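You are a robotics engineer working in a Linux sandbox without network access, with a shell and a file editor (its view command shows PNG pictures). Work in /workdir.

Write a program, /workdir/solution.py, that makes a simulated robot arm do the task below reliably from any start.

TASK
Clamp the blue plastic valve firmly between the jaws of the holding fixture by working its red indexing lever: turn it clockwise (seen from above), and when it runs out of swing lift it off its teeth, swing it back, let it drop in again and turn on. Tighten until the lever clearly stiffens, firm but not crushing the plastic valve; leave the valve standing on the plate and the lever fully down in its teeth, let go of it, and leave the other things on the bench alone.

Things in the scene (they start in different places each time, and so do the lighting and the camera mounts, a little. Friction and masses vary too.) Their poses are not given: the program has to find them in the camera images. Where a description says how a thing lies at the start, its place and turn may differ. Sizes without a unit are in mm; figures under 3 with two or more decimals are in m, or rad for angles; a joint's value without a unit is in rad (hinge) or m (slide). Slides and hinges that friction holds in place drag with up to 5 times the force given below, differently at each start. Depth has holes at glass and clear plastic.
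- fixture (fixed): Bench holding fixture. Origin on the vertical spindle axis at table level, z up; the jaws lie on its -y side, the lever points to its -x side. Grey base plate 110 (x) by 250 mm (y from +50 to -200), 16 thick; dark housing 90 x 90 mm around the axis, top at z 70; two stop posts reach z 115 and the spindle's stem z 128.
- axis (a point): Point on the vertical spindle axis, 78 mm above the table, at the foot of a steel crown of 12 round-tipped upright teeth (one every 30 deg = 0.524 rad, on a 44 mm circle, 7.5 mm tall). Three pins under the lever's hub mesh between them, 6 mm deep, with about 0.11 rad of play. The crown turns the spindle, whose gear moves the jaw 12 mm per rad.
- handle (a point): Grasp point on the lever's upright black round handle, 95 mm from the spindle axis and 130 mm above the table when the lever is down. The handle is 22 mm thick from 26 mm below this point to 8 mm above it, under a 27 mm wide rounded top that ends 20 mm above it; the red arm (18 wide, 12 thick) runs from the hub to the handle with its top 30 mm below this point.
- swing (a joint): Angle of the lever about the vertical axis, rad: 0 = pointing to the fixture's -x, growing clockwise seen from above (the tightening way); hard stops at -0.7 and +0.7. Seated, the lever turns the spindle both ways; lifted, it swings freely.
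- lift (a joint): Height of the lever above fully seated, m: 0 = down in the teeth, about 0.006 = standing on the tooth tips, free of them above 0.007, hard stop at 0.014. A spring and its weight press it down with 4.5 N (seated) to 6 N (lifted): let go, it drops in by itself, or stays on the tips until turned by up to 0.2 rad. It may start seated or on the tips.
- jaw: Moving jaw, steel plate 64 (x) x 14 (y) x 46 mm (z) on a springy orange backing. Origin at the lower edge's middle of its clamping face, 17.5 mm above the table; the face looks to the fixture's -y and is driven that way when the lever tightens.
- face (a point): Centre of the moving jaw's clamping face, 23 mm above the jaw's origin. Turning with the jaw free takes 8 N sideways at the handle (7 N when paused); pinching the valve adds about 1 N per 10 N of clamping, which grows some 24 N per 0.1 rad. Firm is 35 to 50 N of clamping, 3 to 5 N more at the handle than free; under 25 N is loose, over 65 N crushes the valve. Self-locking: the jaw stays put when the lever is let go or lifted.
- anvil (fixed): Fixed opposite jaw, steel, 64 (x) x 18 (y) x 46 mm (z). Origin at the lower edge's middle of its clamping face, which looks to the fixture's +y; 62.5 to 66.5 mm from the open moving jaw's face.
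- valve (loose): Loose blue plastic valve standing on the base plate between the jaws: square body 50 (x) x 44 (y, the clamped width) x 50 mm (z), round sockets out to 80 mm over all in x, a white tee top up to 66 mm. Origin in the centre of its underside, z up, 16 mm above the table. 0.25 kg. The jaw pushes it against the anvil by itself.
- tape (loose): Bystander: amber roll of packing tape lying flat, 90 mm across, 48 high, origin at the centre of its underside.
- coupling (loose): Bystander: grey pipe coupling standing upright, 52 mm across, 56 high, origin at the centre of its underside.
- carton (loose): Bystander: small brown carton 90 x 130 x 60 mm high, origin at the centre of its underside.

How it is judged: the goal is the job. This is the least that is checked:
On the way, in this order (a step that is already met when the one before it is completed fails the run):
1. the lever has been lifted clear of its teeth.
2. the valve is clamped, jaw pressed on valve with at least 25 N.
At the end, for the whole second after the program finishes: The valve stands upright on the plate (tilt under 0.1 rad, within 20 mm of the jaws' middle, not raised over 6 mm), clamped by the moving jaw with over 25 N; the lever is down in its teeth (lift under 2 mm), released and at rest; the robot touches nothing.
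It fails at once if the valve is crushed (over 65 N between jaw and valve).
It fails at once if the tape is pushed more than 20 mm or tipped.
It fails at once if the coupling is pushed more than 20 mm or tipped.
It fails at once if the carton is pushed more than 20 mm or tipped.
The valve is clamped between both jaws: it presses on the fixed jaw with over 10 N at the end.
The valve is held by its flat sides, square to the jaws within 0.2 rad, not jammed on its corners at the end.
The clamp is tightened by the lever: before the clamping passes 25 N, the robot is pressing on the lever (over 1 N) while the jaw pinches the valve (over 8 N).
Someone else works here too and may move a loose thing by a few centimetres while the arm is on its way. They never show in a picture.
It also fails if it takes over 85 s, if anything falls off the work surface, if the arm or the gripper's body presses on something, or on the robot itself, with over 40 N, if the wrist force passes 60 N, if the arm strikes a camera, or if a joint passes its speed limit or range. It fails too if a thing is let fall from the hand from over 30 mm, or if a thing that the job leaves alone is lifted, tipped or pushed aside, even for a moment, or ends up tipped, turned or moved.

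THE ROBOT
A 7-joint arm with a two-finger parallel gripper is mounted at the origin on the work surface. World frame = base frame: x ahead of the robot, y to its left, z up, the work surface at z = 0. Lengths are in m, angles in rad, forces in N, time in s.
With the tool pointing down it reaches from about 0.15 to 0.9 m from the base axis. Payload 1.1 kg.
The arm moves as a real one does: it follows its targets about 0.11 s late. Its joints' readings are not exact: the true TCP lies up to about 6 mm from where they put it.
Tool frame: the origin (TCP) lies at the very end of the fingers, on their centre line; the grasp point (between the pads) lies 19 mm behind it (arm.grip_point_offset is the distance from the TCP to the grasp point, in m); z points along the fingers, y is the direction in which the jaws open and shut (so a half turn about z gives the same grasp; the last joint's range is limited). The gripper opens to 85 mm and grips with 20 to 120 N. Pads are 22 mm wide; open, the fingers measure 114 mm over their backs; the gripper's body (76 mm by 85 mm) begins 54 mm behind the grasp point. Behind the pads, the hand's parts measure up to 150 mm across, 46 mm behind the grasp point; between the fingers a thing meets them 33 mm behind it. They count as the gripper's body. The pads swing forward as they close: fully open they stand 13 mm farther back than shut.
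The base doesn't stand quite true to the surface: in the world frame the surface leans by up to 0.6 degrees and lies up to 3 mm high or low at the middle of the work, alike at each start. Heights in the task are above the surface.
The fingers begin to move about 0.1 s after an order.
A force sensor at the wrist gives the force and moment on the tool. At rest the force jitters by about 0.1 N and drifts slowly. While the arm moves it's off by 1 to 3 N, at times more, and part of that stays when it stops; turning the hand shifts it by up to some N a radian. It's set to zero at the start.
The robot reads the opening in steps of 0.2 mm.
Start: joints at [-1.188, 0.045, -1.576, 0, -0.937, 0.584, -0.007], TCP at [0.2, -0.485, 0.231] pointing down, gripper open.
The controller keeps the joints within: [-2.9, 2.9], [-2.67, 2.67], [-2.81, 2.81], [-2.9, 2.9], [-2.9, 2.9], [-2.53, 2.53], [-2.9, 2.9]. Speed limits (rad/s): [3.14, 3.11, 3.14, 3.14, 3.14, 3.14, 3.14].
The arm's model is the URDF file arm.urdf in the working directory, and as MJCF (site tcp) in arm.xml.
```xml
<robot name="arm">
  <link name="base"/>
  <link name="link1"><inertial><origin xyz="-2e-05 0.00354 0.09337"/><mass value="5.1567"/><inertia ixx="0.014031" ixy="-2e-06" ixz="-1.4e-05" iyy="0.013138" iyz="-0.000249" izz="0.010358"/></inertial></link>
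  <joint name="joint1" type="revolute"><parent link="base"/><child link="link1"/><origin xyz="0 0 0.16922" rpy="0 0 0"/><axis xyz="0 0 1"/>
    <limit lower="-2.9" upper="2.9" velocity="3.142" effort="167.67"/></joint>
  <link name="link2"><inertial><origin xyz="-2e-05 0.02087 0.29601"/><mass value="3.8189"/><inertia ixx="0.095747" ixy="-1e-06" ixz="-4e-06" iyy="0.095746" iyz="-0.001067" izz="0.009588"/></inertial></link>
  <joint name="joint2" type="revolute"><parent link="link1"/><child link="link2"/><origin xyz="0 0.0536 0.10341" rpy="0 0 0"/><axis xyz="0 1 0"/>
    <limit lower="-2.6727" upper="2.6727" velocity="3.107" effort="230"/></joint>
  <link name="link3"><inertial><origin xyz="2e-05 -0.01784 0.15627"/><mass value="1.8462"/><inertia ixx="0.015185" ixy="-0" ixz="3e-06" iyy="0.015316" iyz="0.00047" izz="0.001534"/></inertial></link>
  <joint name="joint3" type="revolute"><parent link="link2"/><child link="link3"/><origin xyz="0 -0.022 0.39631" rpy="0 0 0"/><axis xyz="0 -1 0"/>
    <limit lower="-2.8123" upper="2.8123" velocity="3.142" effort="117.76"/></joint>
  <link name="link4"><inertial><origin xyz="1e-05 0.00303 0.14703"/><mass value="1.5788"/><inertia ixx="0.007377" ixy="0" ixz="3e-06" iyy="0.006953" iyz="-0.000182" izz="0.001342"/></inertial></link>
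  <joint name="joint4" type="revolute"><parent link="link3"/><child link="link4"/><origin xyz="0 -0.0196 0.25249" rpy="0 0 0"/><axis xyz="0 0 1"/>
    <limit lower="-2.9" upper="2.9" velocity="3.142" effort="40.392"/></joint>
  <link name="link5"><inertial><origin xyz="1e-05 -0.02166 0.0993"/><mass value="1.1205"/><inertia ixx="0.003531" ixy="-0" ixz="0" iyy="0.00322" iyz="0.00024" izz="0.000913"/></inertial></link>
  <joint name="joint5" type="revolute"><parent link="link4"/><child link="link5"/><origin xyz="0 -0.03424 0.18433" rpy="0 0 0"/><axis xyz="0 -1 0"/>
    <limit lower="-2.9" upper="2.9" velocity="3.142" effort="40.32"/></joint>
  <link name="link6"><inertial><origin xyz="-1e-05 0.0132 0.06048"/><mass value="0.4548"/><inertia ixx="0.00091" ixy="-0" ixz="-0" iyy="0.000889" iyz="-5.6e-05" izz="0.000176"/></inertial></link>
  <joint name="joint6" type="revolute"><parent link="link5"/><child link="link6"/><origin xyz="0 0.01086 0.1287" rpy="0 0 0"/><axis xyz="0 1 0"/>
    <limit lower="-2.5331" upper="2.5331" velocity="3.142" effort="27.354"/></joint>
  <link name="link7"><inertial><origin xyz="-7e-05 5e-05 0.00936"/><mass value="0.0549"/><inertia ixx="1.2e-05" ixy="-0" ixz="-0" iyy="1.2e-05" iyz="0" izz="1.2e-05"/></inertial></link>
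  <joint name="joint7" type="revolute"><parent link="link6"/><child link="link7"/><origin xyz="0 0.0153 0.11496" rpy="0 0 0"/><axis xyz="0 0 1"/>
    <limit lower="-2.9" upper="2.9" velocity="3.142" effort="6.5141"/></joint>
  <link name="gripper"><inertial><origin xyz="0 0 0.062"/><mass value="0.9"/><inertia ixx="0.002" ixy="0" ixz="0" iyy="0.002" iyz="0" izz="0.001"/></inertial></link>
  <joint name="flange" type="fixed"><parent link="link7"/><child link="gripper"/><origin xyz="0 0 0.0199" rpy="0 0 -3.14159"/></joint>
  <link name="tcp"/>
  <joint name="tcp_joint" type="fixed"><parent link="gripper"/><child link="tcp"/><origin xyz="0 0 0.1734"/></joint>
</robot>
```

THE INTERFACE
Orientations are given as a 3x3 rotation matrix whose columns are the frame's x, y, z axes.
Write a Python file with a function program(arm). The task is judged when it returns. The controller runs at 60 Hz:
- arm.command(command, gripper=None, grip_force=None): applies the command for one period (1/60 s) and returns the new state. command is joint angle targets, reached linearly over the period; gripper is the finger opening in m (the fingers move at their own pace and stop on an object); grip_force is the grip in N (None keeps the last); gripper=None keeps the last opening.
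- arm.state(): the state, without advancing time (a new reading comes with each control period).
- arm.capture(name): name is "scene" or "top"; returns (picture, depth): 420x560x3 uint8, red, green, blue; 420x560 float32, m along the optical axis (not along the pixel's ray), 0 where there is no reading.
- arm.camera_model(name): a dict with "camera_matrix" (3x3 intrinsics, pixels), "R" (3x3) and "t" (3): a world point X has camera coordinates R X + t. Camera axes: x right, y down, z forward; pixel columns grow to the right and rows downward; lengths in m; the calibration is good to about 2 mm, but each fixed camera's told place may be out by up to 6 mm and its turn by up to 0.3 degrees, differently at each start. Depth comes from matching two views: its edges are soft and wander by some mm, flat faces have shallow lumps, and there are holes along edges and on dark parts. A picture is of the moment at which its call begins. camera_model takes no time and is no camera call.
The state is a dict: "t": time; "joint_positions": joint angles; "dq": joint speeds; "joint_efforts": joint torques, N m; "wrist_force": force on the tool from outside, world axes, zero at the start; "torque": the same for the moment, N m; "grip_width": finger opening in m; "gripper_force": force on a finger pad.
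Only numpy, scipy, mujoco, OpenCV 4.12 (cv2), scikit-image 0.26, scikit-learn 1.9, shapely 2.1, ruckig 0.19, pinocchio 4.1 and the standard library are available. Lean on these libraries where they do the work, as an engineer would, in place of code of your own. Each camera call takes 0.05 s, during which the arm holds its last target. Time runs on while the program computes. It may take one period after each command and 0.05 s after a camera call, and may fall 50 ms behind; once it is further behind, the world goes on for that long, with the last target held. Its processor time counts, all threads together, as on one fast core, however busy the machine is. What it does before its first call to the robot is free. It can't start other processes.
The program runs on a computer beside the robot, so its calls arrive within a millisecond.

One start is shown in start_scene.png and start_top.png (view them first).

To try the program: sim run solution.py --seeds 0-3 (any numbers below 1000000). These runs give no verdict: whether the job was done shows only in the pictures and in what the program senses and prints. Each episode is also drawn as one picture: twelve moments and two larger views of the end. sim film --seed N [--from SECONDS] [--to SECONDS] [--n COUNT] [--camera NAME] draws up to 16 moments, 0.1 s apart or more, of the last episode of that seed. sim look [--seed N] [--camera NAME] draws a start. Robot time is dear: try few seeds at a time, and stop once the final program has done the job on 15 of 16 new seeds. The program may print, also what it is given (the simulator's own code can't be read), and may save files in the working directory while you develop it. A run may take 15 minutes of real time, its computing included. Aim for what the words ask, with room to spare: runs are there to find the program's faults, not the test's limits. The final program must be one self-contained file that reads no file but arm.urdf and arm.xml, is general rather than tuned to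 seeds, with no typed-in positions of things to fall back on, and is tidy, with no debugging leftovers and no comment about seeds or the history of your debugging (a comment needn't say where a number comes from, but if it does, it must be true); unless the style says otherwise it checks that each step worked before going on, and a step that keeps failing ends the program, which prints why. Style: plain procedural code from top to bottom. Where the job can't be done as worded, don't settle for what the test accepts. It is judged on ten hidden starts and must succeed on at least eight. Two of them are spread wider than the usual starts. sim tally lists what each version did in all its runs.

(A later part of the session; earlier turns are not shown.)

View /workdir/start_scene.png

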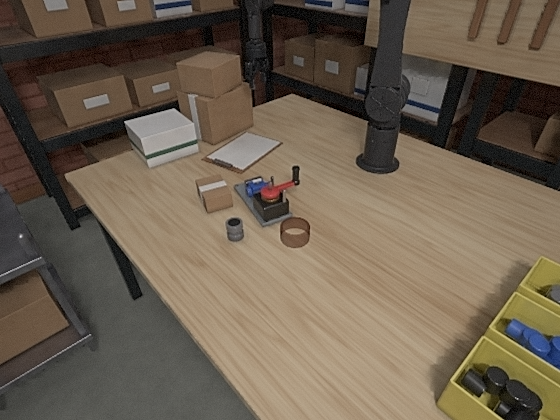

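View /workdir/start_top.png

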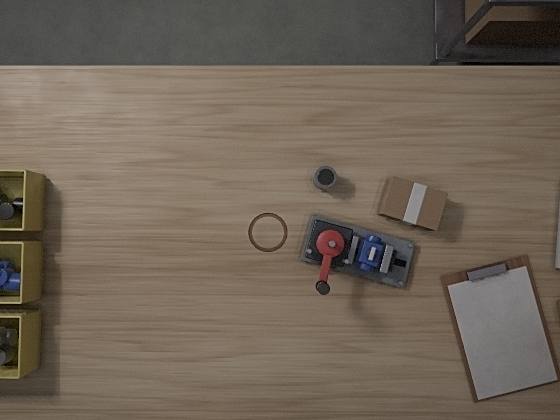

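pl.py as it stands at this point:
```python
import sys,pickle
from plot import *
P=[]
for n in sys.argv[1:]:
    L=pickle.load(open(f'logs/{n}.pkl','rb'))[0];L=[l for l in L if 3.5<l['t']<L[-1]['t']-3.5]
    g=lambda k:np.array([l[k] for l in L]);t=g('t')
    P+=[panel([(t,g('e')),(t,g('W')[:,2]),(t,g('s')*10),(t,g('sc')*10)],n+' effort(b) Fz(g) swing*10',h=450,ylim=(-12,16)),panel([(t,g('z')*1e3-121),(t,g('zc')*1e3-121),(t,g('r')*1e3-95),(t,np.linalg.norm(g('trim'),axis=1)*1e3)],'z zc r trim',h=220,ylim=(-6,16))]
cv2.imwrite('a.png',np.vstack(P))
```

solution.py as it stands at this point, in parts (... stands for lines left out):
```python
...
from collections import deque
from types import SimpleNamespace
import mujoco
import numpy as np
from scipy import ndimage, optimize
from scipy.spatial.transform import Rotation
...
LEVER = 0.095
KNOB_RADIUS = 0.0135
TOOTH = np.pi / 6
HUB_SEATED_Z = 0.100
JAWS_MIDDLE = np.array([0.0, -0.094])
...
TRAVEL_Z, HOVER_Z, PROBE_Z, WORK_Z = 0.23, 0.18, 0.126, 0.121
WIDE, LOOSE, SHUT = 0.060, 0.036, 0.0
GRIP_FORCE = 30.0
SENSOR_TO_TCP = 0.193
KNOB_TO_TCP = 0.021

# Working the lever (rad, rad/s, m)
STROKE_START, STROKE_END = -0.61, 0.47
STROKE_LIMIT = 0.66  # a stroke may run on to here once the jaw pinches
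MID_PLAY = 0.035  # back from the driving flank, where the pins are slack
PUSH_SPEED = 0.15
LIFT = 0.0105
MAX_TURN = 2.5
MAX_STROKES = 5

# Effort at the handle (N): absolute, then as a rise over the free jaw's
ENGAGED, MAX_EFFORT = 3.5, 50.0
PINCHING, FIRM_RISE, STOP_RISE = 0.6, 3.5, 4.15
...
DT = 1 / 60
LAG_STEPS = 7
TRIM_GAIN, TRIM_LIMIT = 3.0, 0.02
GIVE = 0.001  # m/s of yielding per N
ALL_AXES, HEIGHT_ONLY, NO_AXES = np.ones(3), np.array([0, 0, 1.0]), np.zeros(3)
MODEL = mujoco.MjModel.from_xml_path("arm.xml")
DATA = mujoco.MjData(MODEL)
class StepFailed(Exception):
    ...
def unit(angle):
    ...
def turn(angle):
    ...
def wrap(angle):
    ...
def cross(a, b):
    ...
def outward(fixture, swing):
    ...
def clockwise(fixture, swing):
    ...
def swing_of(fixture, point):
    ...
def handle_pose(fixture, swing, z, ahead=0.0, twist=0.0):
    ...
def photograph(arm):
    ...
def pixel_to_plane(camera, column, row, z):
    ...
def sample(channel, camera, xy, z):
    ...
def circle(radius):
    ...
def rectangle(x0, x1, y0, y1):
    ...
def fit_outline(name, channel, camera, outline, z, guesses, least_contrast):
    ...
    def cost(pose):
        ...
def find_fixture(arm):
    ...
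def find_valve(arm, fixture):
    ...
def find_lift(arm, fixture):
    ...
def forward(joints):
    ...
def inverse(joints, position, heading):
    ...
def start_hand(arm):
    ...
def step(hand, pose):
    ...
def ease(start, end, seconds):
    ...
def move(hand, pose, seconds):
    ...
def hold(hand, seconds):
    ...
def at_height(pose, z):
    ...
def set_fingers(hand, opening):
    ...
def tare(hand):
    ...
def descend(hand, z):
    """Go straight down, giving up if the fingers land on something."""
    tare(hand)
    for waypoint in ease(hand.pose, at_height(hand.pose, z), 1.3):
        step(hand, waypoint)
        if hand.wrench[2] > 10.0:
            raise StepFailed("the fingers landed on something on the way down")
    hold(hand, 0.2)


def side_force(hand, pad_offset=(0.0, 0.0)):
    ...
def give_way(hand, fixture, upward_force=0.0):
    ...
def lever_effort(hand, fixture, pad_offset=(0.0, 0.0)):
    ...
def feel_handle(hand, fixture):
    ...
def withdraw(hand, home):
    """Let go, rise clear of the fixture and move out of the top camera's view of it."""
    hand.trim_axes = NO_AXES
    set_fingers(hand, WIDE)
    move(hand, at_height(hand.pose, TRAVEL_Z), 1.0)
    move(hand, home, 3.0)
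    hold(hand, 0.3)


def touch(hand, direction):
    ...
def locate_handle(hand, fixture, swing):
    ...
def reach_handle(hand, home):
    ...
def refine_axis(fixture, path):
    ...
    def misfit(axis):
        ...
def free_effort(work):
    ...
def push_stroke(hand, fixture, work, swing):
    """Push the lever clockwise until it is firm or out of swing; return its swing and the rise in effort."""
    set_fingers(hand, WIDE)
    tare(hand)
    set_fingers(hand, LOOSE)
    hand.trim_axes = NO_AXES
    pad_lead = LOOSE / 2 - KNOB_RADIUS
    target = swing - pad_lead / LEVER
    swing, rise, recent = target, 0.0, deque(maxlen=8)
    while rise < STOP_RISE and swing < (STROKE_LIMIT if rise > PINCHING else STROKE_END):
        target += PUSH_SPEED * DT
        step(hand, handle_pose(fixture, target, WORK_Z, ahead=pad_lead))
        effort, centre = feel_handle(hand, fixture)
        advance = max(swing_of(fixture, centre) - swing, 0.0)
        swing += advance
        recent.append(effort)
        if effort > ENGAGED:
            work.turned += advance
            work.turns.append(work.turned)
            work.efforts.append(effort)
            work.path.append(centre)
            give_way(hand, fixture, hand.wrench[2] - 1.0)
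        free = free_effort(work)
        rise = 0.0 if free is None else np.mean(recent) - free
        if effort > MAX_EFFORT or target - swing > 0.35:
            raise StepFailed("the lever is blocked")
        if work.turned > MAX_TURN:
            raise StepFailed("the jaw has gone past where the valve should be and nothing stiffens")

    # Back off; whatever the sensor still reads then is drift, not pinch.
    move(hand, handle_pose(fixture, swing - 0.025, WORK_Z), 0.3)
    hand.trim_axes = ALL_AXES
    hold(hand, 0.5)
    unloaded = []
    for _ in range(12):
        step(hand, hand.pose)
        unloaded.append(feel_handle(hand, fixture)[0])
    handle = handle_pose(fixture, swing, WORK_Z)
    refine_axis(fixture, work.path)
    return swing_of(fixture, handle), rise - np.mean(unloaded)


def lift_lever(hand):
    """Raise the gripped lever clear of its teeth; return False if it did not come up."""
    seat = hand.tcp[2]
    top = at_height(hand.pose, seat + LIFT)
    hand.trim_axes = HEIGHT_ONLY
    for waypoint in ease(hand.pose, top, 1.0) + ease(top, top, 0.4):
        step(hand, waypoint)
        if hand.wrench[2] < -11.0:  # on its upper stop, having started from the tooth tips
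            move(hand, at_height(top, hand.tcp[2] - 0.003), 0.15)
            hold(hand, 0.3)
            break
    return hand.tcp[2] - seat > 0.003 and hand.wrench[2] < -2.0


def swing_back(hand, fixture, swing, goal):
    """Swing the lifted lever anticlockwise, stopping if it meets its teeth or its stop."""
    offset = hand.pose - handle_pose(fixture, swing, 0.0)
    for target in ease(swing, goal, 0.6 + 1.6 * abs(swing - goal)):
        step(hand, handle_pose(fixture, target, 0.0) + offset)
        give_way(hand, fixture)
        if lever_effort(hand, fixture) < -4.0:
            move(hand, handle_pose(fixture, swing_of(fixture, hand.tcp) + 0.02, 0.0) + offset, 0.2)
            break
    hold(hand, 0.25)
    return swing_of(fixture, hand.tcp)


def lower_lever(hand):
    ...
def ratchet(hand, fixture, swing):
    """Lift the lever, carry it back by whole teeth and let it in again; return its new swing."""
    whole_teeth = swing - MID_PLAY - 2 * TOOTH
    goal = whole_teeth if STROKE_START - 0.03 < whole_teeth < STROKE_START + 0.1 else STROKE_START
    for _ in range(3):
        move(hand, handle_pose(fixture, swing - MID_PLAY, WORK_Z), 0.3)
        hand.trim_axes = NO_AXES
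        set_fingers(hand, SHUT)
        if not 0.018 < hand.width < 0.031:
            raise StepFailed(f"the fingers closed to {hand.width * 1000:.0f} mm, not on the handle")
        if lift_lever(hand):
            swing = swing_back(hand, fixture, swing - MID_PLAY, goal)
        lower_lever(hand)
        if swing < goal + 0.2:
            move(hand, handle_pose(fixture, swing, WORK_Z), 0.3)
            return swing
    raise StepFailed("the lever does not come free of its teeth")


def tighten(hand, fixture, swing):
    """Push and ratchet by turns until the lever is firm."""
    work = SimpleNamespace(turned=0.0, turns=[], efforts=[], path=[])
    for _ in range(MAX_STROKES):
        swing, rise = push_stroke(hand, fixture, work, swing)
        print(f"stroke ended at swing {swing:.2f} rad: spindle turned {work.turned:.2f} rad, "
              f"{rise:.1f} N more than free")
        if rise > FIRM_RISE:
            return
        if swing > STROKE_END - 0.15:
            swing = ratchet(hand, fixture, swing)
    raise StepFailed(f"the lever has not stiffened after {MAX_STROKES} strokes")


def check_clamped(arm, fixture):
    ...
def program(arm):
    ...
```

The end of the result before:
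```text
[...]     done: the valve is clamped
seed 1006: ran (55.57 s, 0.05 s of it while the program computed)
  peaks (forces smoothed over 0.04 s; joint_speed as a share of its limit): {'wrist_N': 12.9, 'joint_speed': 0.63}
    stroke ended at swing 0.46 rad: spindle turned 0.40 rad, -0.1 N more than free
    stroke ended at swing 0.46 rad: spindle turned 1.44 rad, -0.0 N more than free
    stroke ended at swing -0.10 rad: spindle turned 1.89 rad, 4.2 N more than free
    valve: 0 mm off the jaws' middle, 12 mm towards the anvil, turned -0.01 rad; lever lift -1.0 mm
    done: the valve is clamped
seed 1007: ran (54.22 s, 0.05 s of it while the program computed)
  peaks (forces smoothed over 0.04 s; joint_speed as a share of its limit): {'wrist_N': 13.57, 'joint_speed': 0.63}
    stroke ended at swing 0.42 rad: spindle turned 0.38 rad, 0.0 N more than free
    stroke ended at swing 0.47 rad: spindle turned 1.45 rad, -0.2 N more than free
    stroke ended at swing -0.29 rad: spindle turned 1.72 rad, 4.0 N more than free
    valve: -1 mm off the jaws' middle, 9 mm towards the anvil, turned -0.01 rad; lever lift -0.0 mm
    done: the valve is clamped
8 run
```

```bash
cd /workdir; sim run solution.py --seeds 1008-1015 | grep -v -e printed -e drawn; ls pics | tail -40; sim tally | tail -20
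```

```text
seed 1008: ran (55.81 s, 0.06 s of it while the program computed)
  peaks (forces smoothed over 0.04 s; joint_speed as a share of its limit): {'wrist_N': 13.3, 'joint_speed': 0.63}
    stroke ended at swing 0.42 rad: spindle turned 0.37 rad, 0.1 N more than free
    stroke ended at swing 0.47 rad: spindle turned 1.43 rad, 0.0 N more than free
    stroke ended at swing -0.27 rad: spindle turned 1.71 rad, 4.2 N more than free
    valve: -1 mm off the jaws' middle, 9 mm towards the anvil, turned 0.01 rad; lever lift -0.0 mm
    done: the valve is clamped
seed 1009: ran (55.15 s, 0.05 s of it while the program computed)
  peaks (forces smoothed over 0.04 s; joint_speed as a share of its limit): {'wrist_N': 13.08, 'joint_speed': 0.63}
    stroke ended at swing 0.42 rad: spindle turned 0.35 rad, 0.1 N more than free
    stroke ended at swing 0.46 rad: spindle turned 1.42 rad, 0.1 N more than free
    stroke ended at swing -0.19 rad: spindle turned 1.78 rad, 4.1 N more than free
    valve: -4 mm off the jaws' middle, 11 mm towards the anvil, turned 0.00 rad; lever lift -1.2 mm
    done: the valve is clamped
seed 1010: ran (56.34 s, 0.06 s of it while the program computed)
  peaks (forces smoothed over 0.04 s; joint_speed as a share of its limit): {'wrist_N': 13.93, 'joint_speed': 0.63}
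    stroke ended at swing 0.46 rad: spindle turned 0.39 rad, -0.1 N more than free
    stroke ended at swing 0.46 rad: spindle turned 1.43 rad, -0.1 N more than free
    stroke ended at swing -0.22 rad: spindle turned 1.77 rad, 4.2 N more than free
    valve: -4 mm off the jaws' middle, 10 mm towards the anvil, turned 0.01 rad; lever lift -1.0 mm
    done: the valve is clamped
seed 1011: ran (56.76 s, 0.06 s of it while the program computed)
  peaks (forces smoothed over 0.04 s; joint_speed as a share of its limit): {'wrist_N': 14.27, 'joint_speed': 0.63}
    stroke ended at swing 0.46 rad: spindle turned 0.40 rad, -0.0 N more than free
    stroke ended at swing 0.47 rad: spindle turned 1.44 rad, -0.0 N more than free
    stroke ended at swing -0.12 rad: spindle turned 1.89 rad, 4.1 N more than free
    valve: 3 mm off the jaws' middle, 11 mm towards the anvil, turned -0.01 rad; lever lift -0.7 mm
    done: the valve is clamped
seed 1012: ran (54.82 s, 0.05 s of it while the program computed)
  peaks (forces smoothed over 0.04 s; joint_speed as a share of its limit): {'wrist_N': 13.41, 'joint_speed': 0.63}
    stroke ended at swing 0.43 rad: spindle turned 0.37 rad, 0.1 N more than free
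    stroke ended at swing 0.46 rad: spindle turned 1.43 rad, -0.0 N more than free
    stroke ended at swing -0.21 rad: spindle turned 1.78 rad, 4.1 N more than free
    valve: 4 mm off the jaws' middle, 10 mm towards the anvil, turned 0.00 rad; lever lift 0.5 mm
    done: the valve is clamped
seed 1013: ran (56.07 s, 0.05 s of it while the program computed)
  peaks (forces smoothed over 0.04 s; joint_speed as a share of its limit): {'wrist_N': 13.24, 'joint_speed': 0.63}
    stroke ended at swing 0.44 rad: spindle turned 0.40 rad, 0.0 N more than free
    stroke ended at swing 0.47 rad: spindle turned 1.45 rad, -0.1 N more than free
    stroke ended at swing -0.08 rad: spindle turned 1.92 rad, 4.2 N more than free
    valve: 4 mm off the jaws' middle, 12 mm towards the anvil, turned 0.01 rad; lever lift 0.5 mm
    done: the valve is clamped
seed 1014: ran (24.58 s, 0.05 s of it while the program computed)
  peaks (forces smoothed over 0.04 s; joint_speed as a share of its limit): {'wrist_N': 6.33, 'joint_speed': 0.63}
    stroke ended at swing 0.47 rad: spindle turned 0.00 rad, 4.7 N more than free
    valve: 1 mm off the jaws' middle, -1 mm towards the anvil, turned -0.00 rad; lever lift -1.5 mm
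    stopped: the lever is firm, but the valve does not sit square against the anvil
seed 1015: ran (57.6 s, 0.05 s of it while the program computed)
  peaks (forces smoothed over 0.04 s; joint_speed as a share of its limit): {'wrist_N': 13.53, 'joint_speed': 0.63}
    stroke ended at swing 0.47 rad: spindle turned 0.00 rad, 0.1 N more than free
    stroke ended at swing 0.50 rad: spindle turned 0.96 rad, -0.1 N more than free
    stroke ended at swing 0.48 rad: spindle turned 1.97 rad, 4.2 N more than free
    valve: -2 mm off the jaws' middle, 12 mm towards the anvil, turned 0.00 rad; lever lift -0.6 mm
    done: the valve is clamped
8 run
film_44_24.png
film_44_25.png
film_44_26.png
film_44_27.png
film_44_28.png
film_44_29.png
film_44_30.png
film_44_31.png
film_44_32.png
film_44_33.png
film_44_34.png
film_44_35.png
film_44_36.png
film_44_37.png
film_44_38.png
film_44_39.png
film_44_40.png
film_44_41.png
film_44_42.png
film_44_43.png
film_45_2.png
film_47_43.png
film_47_6.png
film_48_2.png
film_56_1000.png
film_56_1001.png
film_56_1002.png
film_56_1003.png
film_56_1004.png
film_56_1005.png
film_56_1006.png
film_56_1007.png
film_64_1008.png
film_64_1009.png
film_64_1010.png
film_64_1011.png
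film_64_1012.png
film_64_1013.png
film_64_1014.png
film_64_1015.png
version 1, grab.py: 8 runs, on seeds 0-7; peak wrist force 0 N, highest fall 0 mm, largest shift of a thing to be left alone 0 mm
version 2, exp1.py: 2 runs, on seeds 0,7; peak wrist force 3 N, highest fall 0 mm, largest shift of a thing to be left alone 0 mm
version 3, exp1.py: 2 runs, on seeds 0,7; peak wrist force 17 N, highest fall 0 mm, largest shift of a thing to be left alone 0 mm
version 4, dev.py: 3 runs, on seeds 0-1,7; peak wrist force 20 N, highest fall 0 mm, largest shift of a thing to be left alone 0 mm
version 5, dev.py: 5 runs, on seeds 2-6; peak wrist force 14 N, highest fall 0 mm, largest shift of a thing to be left alone 0 mm
version 6, surv.py: 24 runs, on seeds 20-43; peak wrist force 1 N, highest fall 0 mm, largest shift of a thing to be left alone 0 mm
version 7, dev2.py: 1 runs, on seeds 2; peak wrist force 29 N, highest fall 0 mm, largest shift of a thing to be left alone 0 mm
version 8, dev.py: 2 runs, on seeds 6,43; peak wrist force 16 N, highest fall 0 mm, largest shift of a thing to be left alone 0 mm
version 9, dev2.py: 1 runs, on seeds 2; peak wrist force 20 N, highest fall 0 mm, largest shift of a thing to be left alone 0 mm
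version 10, solution.py as it stands: 16 runs, on seeds 1000-1015; peak wrist force 14 N, highest fall 0 mm, largest shift of a thing to be left alone 0 mm
```

```bash
cd /workdir; cat solution.py tail.py > dev.py; sim run dev.py --seeds 1014 | grep -v drawn; python pl.py $(ls -t logs | head -1 | sed s/.pkl//)
```

View /workdir/a.png

```text
seed 1014: ran (24.99 s, 0.06 s of it while the program computed)
  peaks (forces smoothed over 0.04 s; joint_speed as a share of its limit): {'wrist_N': 6.2, 'joint_speed': 0.63}
  printed:
    id 601_48 yaw 0.29 swing 0.23
      valve [0.6 1.3] -0.0
    stroke ended at swing 0.47 rad: spindle turned 0.00 rad, 4.8 N more than free
      valve [0.6 1.3] -0.0
    valve: 1 mm off the jaws' middle, -1 mm towards the anvil, turned -0.00 rad; lever lift -1.4 mm
    stopped: the lever is firm, but the valve does not sit square against the anvil
    hub height start 104.4 end 98.9 axis shift [-2.7 -0.2]
1 run
```

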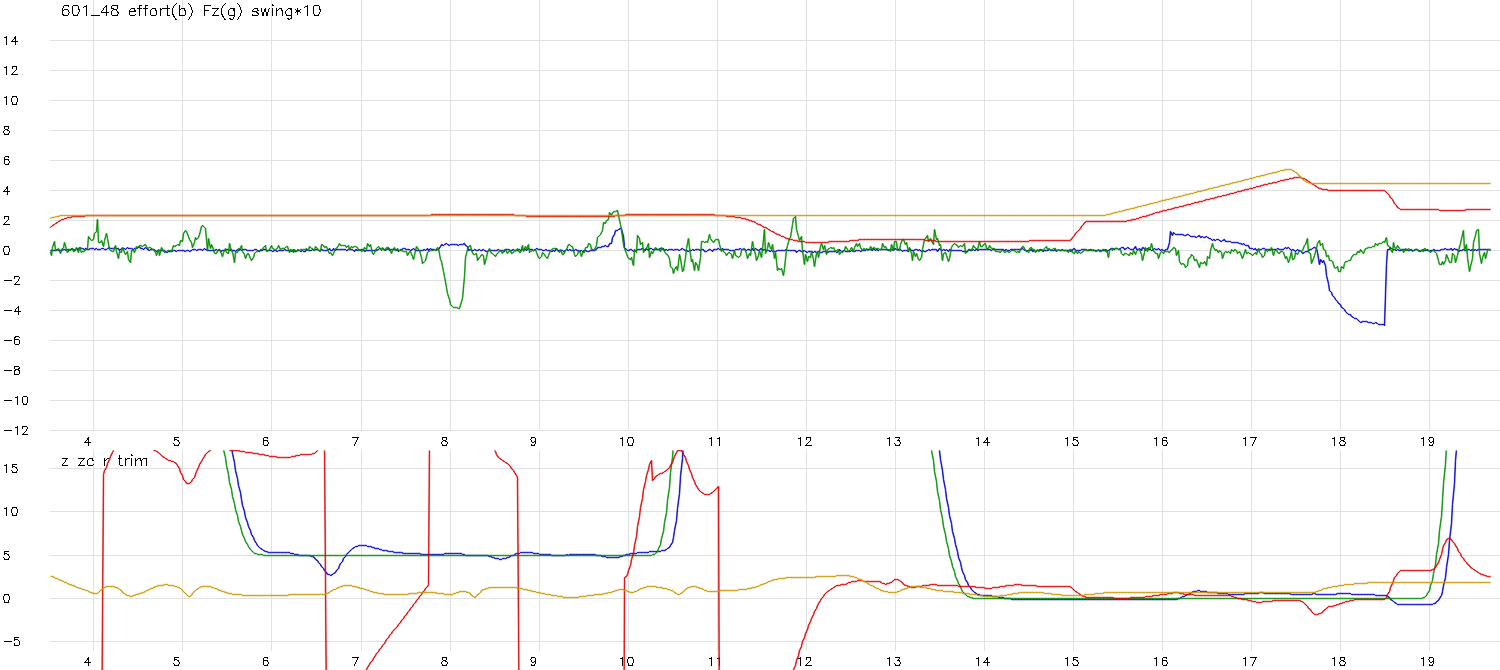

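```bash
cd /workdir; python - <<'E'
s=open('solution.py').read()
def rep(a,b,n=1):
    global s
    assert s.count(a)==n,a
    s=s.replace(a,b)
rep('''    set_fingers(hand, WIDE)
    tare(hand)
    set_fingers(hand, LOOSE)''','''    hold(hand, 0.2)
    tare(hand)
    set_fingers(hand, LOOSE)''')
rep('''    # Back off; whatever the sensor still reads then is drift, not pinch.
''','''    # Let go; whatever resistance the sensor still reads then is drift, not pinch.
    hand.opening = WIDE
''')
rep('''        unloaded.append(feel_handle(hand, fixture)[0])''','''        unloaded.append(lever_effort(hand, fixture))''')
rep("rise - np.mean(unloaded)","rise - max(np.mean(unloaded), 0.0)")
rep("def lift_lever(hand):","def lift_lever(hand, fixture):")
rep("if lift_lever(hand):","if lift_lever(hand, fixture):")
rep('''ease(hand.pose, top, 1.0) + ease(top, top, 0.4):
        step(hand, waypoint)
''','''ease(hand.pose, top, 1.5) + ease(top, top, 0.3):
        step(hand, waypoint)
        # Yield along the swing, so that the pins do not drag on the teeth.
        hand.trim[:2] -= GIVE * DT * lever_effort(hand, fixture) * tangent
''')
rep('''    hand.trim_axes = HEIGHT_ONLY
''','''    tangent = clockwise(fixture, swing_of(fixture, hand.tcp))
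    hand.trim_axes = HEIGHT_ONLY
''')
rep('''    """Lift the lever, carry it back by whole teeth and let it in again; return its new swing."""
    whole_teeth = swing - MID_PLAY - 2 * TOOTH''','''    """Grip the lever at `swing`, lift it, carry it back and let it in again; return its new swing."""
    whole_teeth = swing - 2 * TOOTH''')
rep("handle_pose(fixture, swing - MID_PLAY, WORK_Z)","handle_pose(fixture, swing, WORK_Z)")
rep("swing_back(hand, fixture, swing - MID_PLAY, goal)","swing_back(hand, fixture, swing, goal)")
rep("            swing = ratchet(hand, fixture, swing)\n","            swing = ratchet(hand, fixture, swing - MID_PLAY)\n")
rep('''path=[])
''','''path=[])
    if swing > STROKE_END - TAKE_UP:
        swing = ratchet(hand, fixture, swing)
''')
rep("MID_PLAY = ","TAKE_UP = 0.38  # swing that a lever on the tooth tips may need before it drives\nMID_PLAY = ")
open('solution.py','w').write(s)
E
cat solution.py tail.py > dev.py; sim run dev.py --seeds 1014,1015,24 | grep -v drawn; python pl.py $(ls -t logs | head -3 | sed s/.pkl//)
```

View /workdir/a.png

```text
seed 1014: ran (53.4 s, 0.05 s of it while the program computed)
  peaks (forces smoothed over 0.04 s; joint_speed as a share of its limit): {'wrist_N': 13.49, 'joint_speed': 0.63}
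  printed:
    id 601_48 yaw 0.29 swing 0.23
      valve [0.6 1.3] -0.0
    stroke ended at swing 0.42 rad: spindle turned 0.89 rad, 0.2 N more than free
    stroke ended at swing 0.44 rad: spindle turned 1.94 rad, 4.2 N more than free
      valve [  0.7 -12.1] -0.03
    valve: 1 mm off the jaws' middle, 12 mm towards the anvil, turned -0.03 rad; lever lift -1.3 mm
    done: the valve is clamped
    hub height start 104.7 end 98.2 axis shift [-0.7  4.8]
seed 1015: ran (52.8 s)
  peaks (forces smoothed over 0.04 s; joint_speed as a share of its limit): {'wrist_N': 15.92, 'joint_speed': 0.63}
  printed:
    id 637_106 yaw -0.24 swing 0.22
      valve [-2.7 -0.6] -0.04
    stroke ended at swing 0.50 rad: spindle turned 0.96 rad, -0.1 N more than free
    stroke ended at swing 0.47 rad: spindle turned 1.97 rad, 4.2 N more than free
      valve [ -2.8 -12.2] 0.0
    valve: -3 mm off the jaws' middle, 12 mm towards the anvil, turned 0.00 rad; lever lift -0.1 mm
    done: the valve is clamped
    hub height start 105.4 end 99.5 axis shift [ 2.2 -4.4]
seed 24: ran (45.22 s)
  peaks (forces smoothed over 0.04 s; joint_speed as a share of its limit): {'wrist_N': 13.68, 'joint_speed': 0.63}
  printed:
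    id 556_21 yaw 0.00 swing -0.49
      valve [3.  3.8] -0.0
    stroke ended at swing 0.49 rad: spindle turned 0.98 rad, -0.2 N more than free
    stroke ended at swing 0.34 rad: spindle turned 1.86 rad, 4.2 N more than free
      valve [ 3.1 -9.8] -0.0
    valve: 3 mm off the jaws' middle, 10 mm towards the anvil, turned -0.00 rad; lever lift -1.3 mm
    done: the valve is clamped
    hub height start 98.2 end 98.3 axis shift [ 1.6 -4.6]
3 run
```

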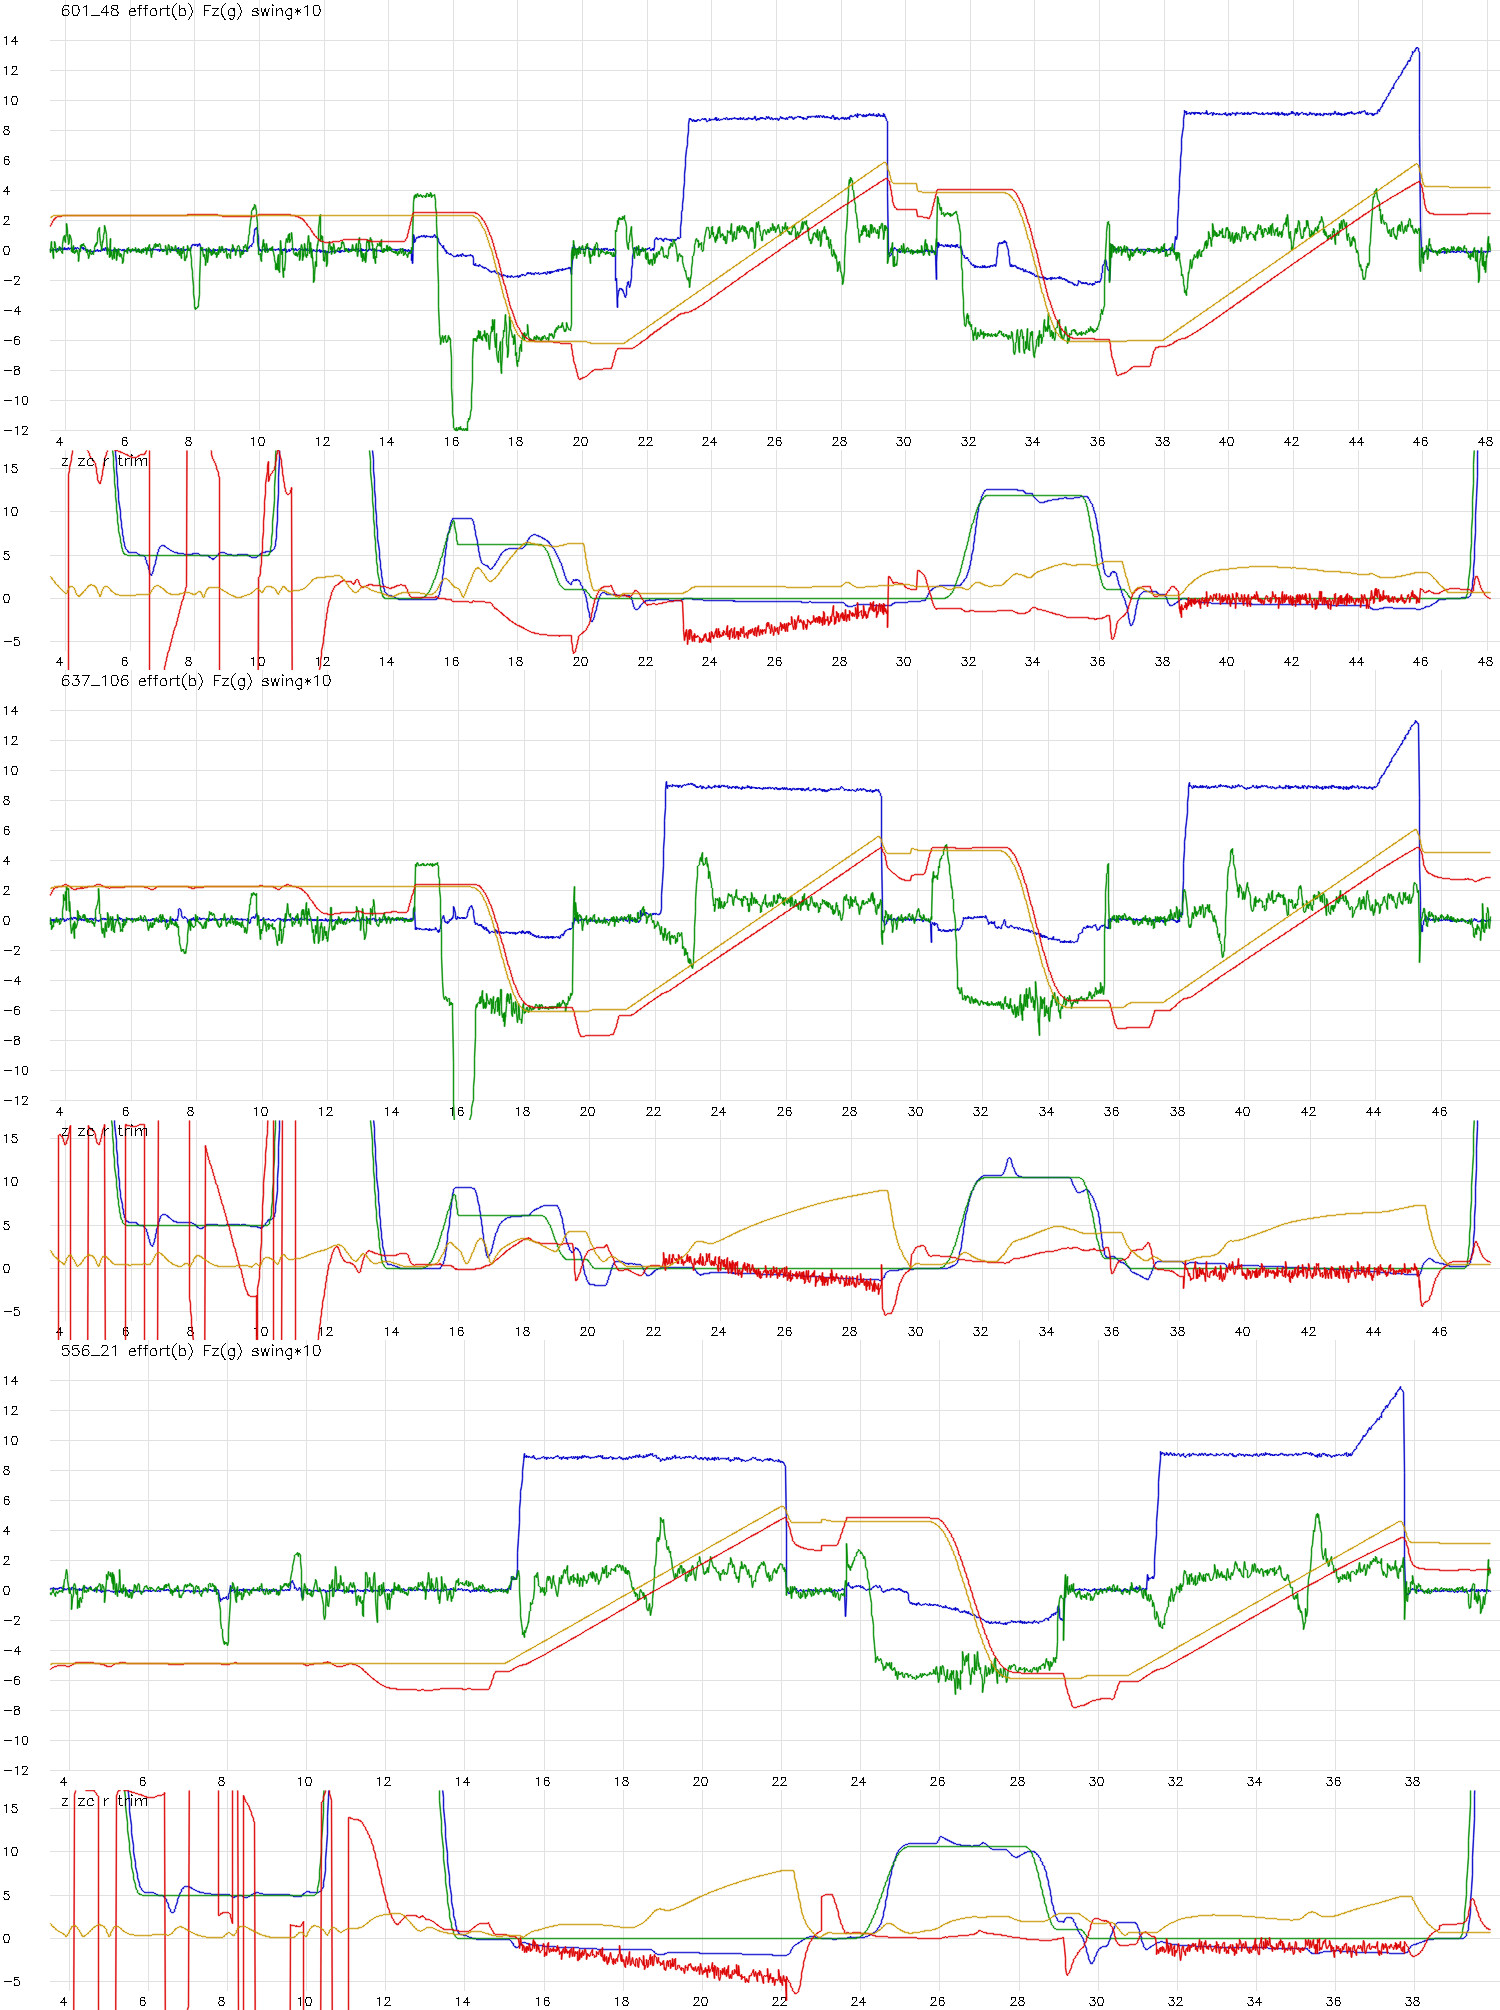

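```bash
cd /workdir; sed -i 's/hand.tcp\[2\] - 0.003), 0.15)/hand.tcp[2] - 0.002), 0.15)/' solution.py; grep -n "0.002), 0.15" solution.py; sim run solution.py --seeds 2000-2007 | grep -v -e printed -e drawn
```

```text
463:            move(hand, at_height(top, hand.tcp[2] - 0.002), 0.15)
seed 2000: ran (55.51 s, 0.06 s of it while the program computed)
  peaks (forces smoothed over 0.04 s; joint_speed as a share of its limit): {'wrist_N': 13.4, 'joint_speed': 0.63}
    stroke ended at swing 0.50 rad: spindle turned 0.42 rad, -0.1 N more than free
    stroke ended at swing 0.44 rad: spindle turned 1.43 rad, 0.1 N more than free
    stroke ended at swing -0.08 rad: spindle turned 1.92 rad, 4.2 N more than free
    valve: -0 mm off the jaws' middle, 12 mm towards the anvil, turned 0.01 rad; lever lift 0.7 mm
    done: the valve is clamped
seed 2001: ran (55.86 s, 0.11 s of it while the program computed)
  peaks (forces smoothed over 0.04 s; joint_speed as a share of its limit): {'wrist_N': 13.28, 'joint_speed': 0.63}
    stroke ended at swing 0.46 rad: spindle turned 0.41 rad, -0.1 N more than free
    stroke ended at swing 0.47 rad: spindle turned 1.45 rad, -0.2 N more than free
    stroke ended at swing -0.11 rad: spindle turned 1.91 rad, 4.2 N more than free
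    valve: -2 mm off the jaws' middle, 11 mm towards the anvil, turned 0.00 rad; lever lift -1.0 mm
    done: the valve is clamped
seed 2002: ran (55.71 s, 0.06 s of it while the program computed)
  peaks (forces smoothed over 0.04 s; joint_speed as a share of its limit): {'wrist_N': 13.36, 'joint_speed': 0.63}
    stroke ended at swing 0.51 rad: spindle turned 0.48 rad, -0.3 N more than free
    stroke ended at swing 0.48 rad: spindle turned 1.46 rad, -0.1 N more than free
    stroke ended at swing -0.04 rad: spindle turned 1.98 rad, 4.2 N more than free
    valve: 4 mm off the jaws' middle, 12 mm towards the anvil, turned 0.01 rad; lever lift -2.2 mm
    done: the valve is clamped
seed 2003: ran (46.0 s, 0.07 s of it while the program computed)
  peaks (forces smoothed over 0.04 s; joint_speed as a share of its limit): {'wrist_N': 13.56, 'joint_speed': 0.63}
    stroke ended at swing 0.47 rad: spindle turned 0.95 rad, -0.0 N more than free
    stroke ended at swing 0.47 rad: spindle turned 1.98 rad, 4.1 N more than free
    valve: -1 mm off the jaws' middle, 12 mm towards the anvil, turned 0.01 rad; lever lift -0.6 mm
    done: the valve is clamped
seed 2004: ran (56.37 s, 0.05 s of it while the program computed)
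  peaks (forces smoothed over 0.04 s; joint_speed as a share of its limit): {'wrist_N': 14.2, 'joint_speed': 0.63}
    stroke ended at swing 0.46 rad: spindle turned 0.40 rad, -0.0 N more than free
    stroke ended at swing 0.47 rad: spindle turned 1.44 rad, -0.1 N more than free
    stroke ended at swing -0.00 rad: spindle turned 1.99 rad, 4.2 N more than free
    valve: -3 mm off the jaws' middle, 13 mm towards the anvil, turned 0.00 rad; lever lift -0.5 mm
    done: the valve is clamped
seed 2005: ran (54.4 s, 0.05 s of it while the program computed)
  peaks (forces smoothed over 0.04 s; joint_speed as a share of its limit): {'wrist_N': 13.63, 'joint_speed': 0.63}
    stroke ended at swing 0.46 rad: spindle turned 0.41 rad, 0.0 N more than free
    stroke ended at swing 0.47 rad: spindle turned 1.44 rad, -0.1 N more than free
    stroke ended at swing -0.18 rad: spindle turned 1.81 rad, 4.2 N more than free
    valve: -4 mm off the jaws' middle, 10 mm towards the anvil, turned 0.01 rad; lever lift -1.5 mm
    done: the valve is clamped
seed 2006: ran (51.02 s, 0.05 s of it while the program computed)
  peaks (forces smoothed over 0.04 s; joint_speed as a share of its limit): {'wrist_N': 14.45, 'joint_speed': 0.64}
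    stroke ended at swing 0.49 rad: spindle turned 0.96 rad, -0.1 N more than free
    stroke ended at swing 0.20 rad: spindle turned 1.70 rad, 4.2 N more than free
    valve: 5 mm off the jaws' middle, 9 mm towards the anvil, turned -0.01 rad; lever lift -1.7 mm
    done: the valve is clamped
seed 2007: ran (54.98 s, 0.05 s of it while the program computed)
  peaks (forces smoothed over 0.04 s; joint_speed as a share of its limit): {'wrist_N': 13.31, 'joint_speed': 0.63}
    stroke ended at swing 0.47 rad: spindle turned 0.40 rad, -0.0 N more than free
    stroke ended at swing 0.46 rad: spindle turned 1.43 rad, -0.0 N more than free
    stroke ended at swing -0.18 rad: spindle turned 1.81 rad, 4.2 N more than free
    valve: -0 mm off the jaws' middle, 10 mm towards the anvil, turned -0.03 rad; lever lift -1.9 mm
    done: the valve is clamped
8 run
```

```bash
cd /workdir; sim run solution.py --seeds 2008-2015 | grep -v -e printed -e drawn; sim tally | tail -3; cp pics/film_*_2015.png last.png; sed -n 1,62p solution.py
```

View /workdir/last.png

```text
seed 2008: ran (54.58 s, 0.06 s of it while the program computed)
  peaks (forces smoothed over 0.04 s; joint_speed as a share of its limit): {'wrist_N': 13.43, 'joint_speed': 0.63}
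    stroke ended at swing 0.43 rad: spindle turned 0.37 rad, 0.1 N more than free
    stroke ended at swing 0.46 rad: spindle turned 1.44 rad, -0.0 N more than free
    stroke ended at swing -0.24 rad: spindle turned 1.76 rad, 4.2 N more than free
    valve: -4 mm off the jaws' middle, 10 mm towards the anvil, turned -0.00 rad; lever lift 0.1 mm
    done: the valve is clamped
seed 2009: ran (55.58 s, 0.06 s of it while the program computed)
  peaks (forces smoothed over 0.04 s; joint_speed as a share of its limit): {'wrist_N': 14.2, 'joint_speed': 0.63}
    stroke ended at swing 0.47 rad: spindle turned 0.44 rad, -0.1 N more than free
    stroke ended at swing 0.48 rad: spindle turned 1.46 rad, -0.2 N more than free
    stroke ended at swing -0.07 rad: spindle turned 1.95 rad, 4.1 N more than free
    valve: 3 mm off the jaws' middle, 13 mm towards the anvil, turned 0.03 rad; lever lift -1.1 mm
    done: the valve is clamped
seed 2010: ran (54.69 s, 0.06 s of it while the program computed)
  peaks (forces smoothed over 0.04 s; joint_speed as a share of its limit): {'wrist_N': 13.75, 'joint_speed': 0.63}
    stroke ended at swing 0.49 rad: spindle turned 0.44 rad, -0.1 N more than free
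    stroke ended at swing 0.48 rad: spindle turned 1.46 rad, -0.1 N more than free
    stroke ended at swing -0.16 rad: spindle turned 1.85 rad, 4.2 N more than free
    valve: -3 mm off the jaws' middle, 11 mm towards the anvil, turned -0.00 rad; lever lift -1.3 mm
    done: the valve is clamped
seed 2011: ran (57.67 s, 0.05 s of it while the program computed)
  peaks (forces smoothed over 0.04 s; joint_speed as a share of its limit): {'wrist_N': 13.55, 'joint_speed': 0.63}
    stroke ended at swing 0.43 rad: spindle turned 0.34 rad, 0.1 N more than free
    stroke ended at swing 0.46 rad: spindle turned 1.40 rad, -0.0 N more than free
    stroke ended at swing -0.09 rad: spindle turned 1.87 rad, 4.2 N more than free
    valve: -7 mm off the jaws' middle, 11 mm towards the anvil, turned -0.01 rad; lever lift -1.7 mm
    done: the valve is clamped
seed 2012: ran (55.2 s)
  peaks (forces smoothed over 0.04 s; joint_speed as a share of its limit): {'wrist_N': 13.54, 'joint_speed': 0.63}
    stroke ended at swing 0.43 rad: spindle turned 0.35 rad, 0.3 N more than free
    stroke ended at swing 0.45 rad: spindle turned 1.42 rad, 0.0 N more than free
    stroke ended at swing -0.24 rad: spindle turned 1.74 rad, 4.2 N more than free
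    valve: -3 mm off the jaws' middle, 10 mm towards the anvil, turned 0.01 rad; lever lift -0.5 mm
    done: the valve is clamped
seed 2013: ran (56.93 s)
  peaks (forces smoothed over 0.04 s; joint_speed as a share of its limit): {'wrist_N': 13.66, 'joint_speed': 0.63}
    stroke ended at swing 0.42 rad: spindle turned 0.36 rad, -0.1 N more than free
    stroke ended at swing 0.46 rad: spindle turned 1.43 rad, -0.1 N more than free
    stroke ended at swing -0.17 rad: spindle turned 1.81 rad, 4.2 N more than free
    valve: 4 mm off the jaws' middle, 10 mm towards the anvil, turned -0.00 rad; lever lift -0.7 mm
    done: the valve is clamped
seed 2014: ran (53.6 s, 0.05 s of it while the program computed)
  peaks (forces smoothed over 0.04 s; joint_speed as a share of its limit): {'wrist_N': 13.96, 'joint_speed': 0.63}
    stroke ended at swing 0.40 rad: spindle turned 0.35 rad, 0.3 N more than free
    stroke ended at swing 0.48 rad: spindle turned 1.44 rad, -0.2 N more than free
    stroke ended at swing -0.31 rad: spindle turned 1.69 rad, 4.2 N more than free
    valve: 2 mm off the jaws' middle, 9 mm towards the anvil, turned -0.03 rad; lever lift -0.6 mm
    done: the valve is clamped
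seed 2015: ran (55.55 s, 0.05 s of it while the program computed)
  peaks (forces smoothed over 0.04 s; joint_speed as a share of its limit): {'wrist_N': 13.12, 'joint_speed': 0.63}
    stroke ended at swing 0.44 rad: spindle turned 0.37 rad, 0.1 N more than free
    stroke ended at swing 0.47 rad: spindle turned 1.43 rad, -0.0 N more than free
    stroke ended at swing -0.03 rad: spindle turned 1.96 rad, 4.2 N more than free
    valve: -2 mm off the jaws' middle, 12 mm towards the anvil, turned 0.01 rad; lever lift -1.3 mm
    done: the valve is clamped
8 run
version 11, dev.py: 1 runs, on seeds 1014; peak wrist force 6 N, highest fall 0 mm, largest shift of a thing to be left alone 0 mm
version 12, dev.py: 3 runs, on seeds 24,1014-1015; peak wrist force 16 N, highest fall 0 mm, largest shift of a thing to be left alone 0 mm
version 13, solution.py as it stands: 16 runs, on seeds 2000-2015; peak wrist force 14 N, highest fall 0 mm, largest shift of a thing to be left alone 0 mm
"""Clamp the valve in the bench fixture by ratcheting its indexing lever.

The top camera finds the fixture and touch refines it. The lever is pushed with one
pad of the half-open hand, so that the wrist feels only the lever's resistance, and is
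gripped only to be lifted and swung back. Tightening ends when that resistance has
risen by a set amount over what the free jaw needed.

A pose is (x, y, z, heading) of the TCP with the fingers pointing down.
"""
from collections import deque
from types import SimpleNamespace

import mujoco
import numpy as np
from scipy import ndimage, optimize
from scipy.spatial.transform import Rotation

# Fixture (m, rad)
LEVER = 0.095
KNOB_RADIUS = 0.0135
TOOTH = np.pi / 6
HUB_SEATED_Z = 0.100
JAWS_MIDDLE = np.array([0.0, -0.094])

# Hand (m, N)
TRAVEL_Z, HOVER_Z, PROBE_Z, WORK_Z = 0.23, 0.18, 0.126, 0.121
WIDE, LOOSE, SHUT = 0.060, 0.036, 0.0
GRIP_FORCE = 30.0
SENSOR_TO_TCP = 0.193
KNOB_TO_TCP = 0.021

# Working the lever (rad, rad/s, m)
STROKE_START, STROKE_END = -0.61, 0.47
STROKE_LIMIT = 0.66  # a stroke may run on to here once the jaw pinches
TAKE_UP = 0.38  # swing that a lever on the tooth tips may need before it drives
MID_PLAY = 0.035  # back from the driving flank, where the pins are slack
PUSH_SPEED = 0.15
LIFT = 0.0105
MAX_TURN = 2.5
MAX_STROKES = 5

# Effort at the handle (N): absolute, then as a rise over the free jaw's
ENGAGED, MAX_EFFORT = 3.5, 50.0
PINCHING, FIRM_RISE, STOP_RISE = 0.6, 3.5, 4.15

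# Control
DT = 1 / 60
LAG_STEPS = 7
TRIM_GAIN, TRIM_LIMIT = 3.0, 0.02
GIVE = 0.001  # m/s of yielding per N
ALL_AXES, HEIGHT_ONLY, NO_AXES = np.ones(3), np.array([0, 0, 1.0]), np.zeros(3)

MODEL = mujoco.MjModel.from_xml_path("arm.xml")
DATA = mujoco.MjData(MODEL)


class StepFailed(Exception):
    """A step did not work; the message says why."""


# ---------------------------------------------------------------- geometry
```

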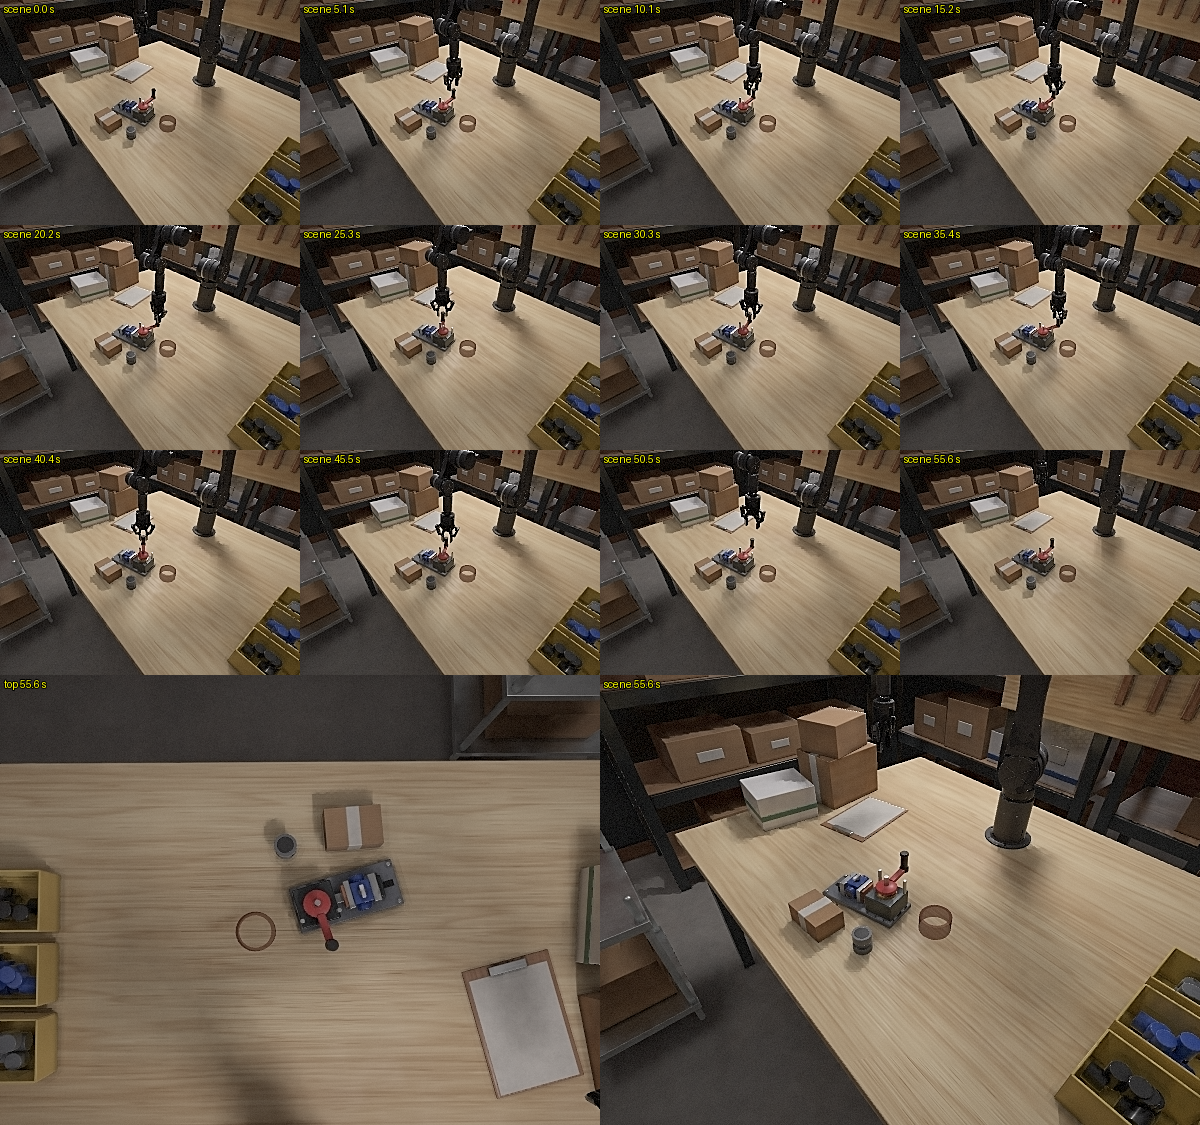

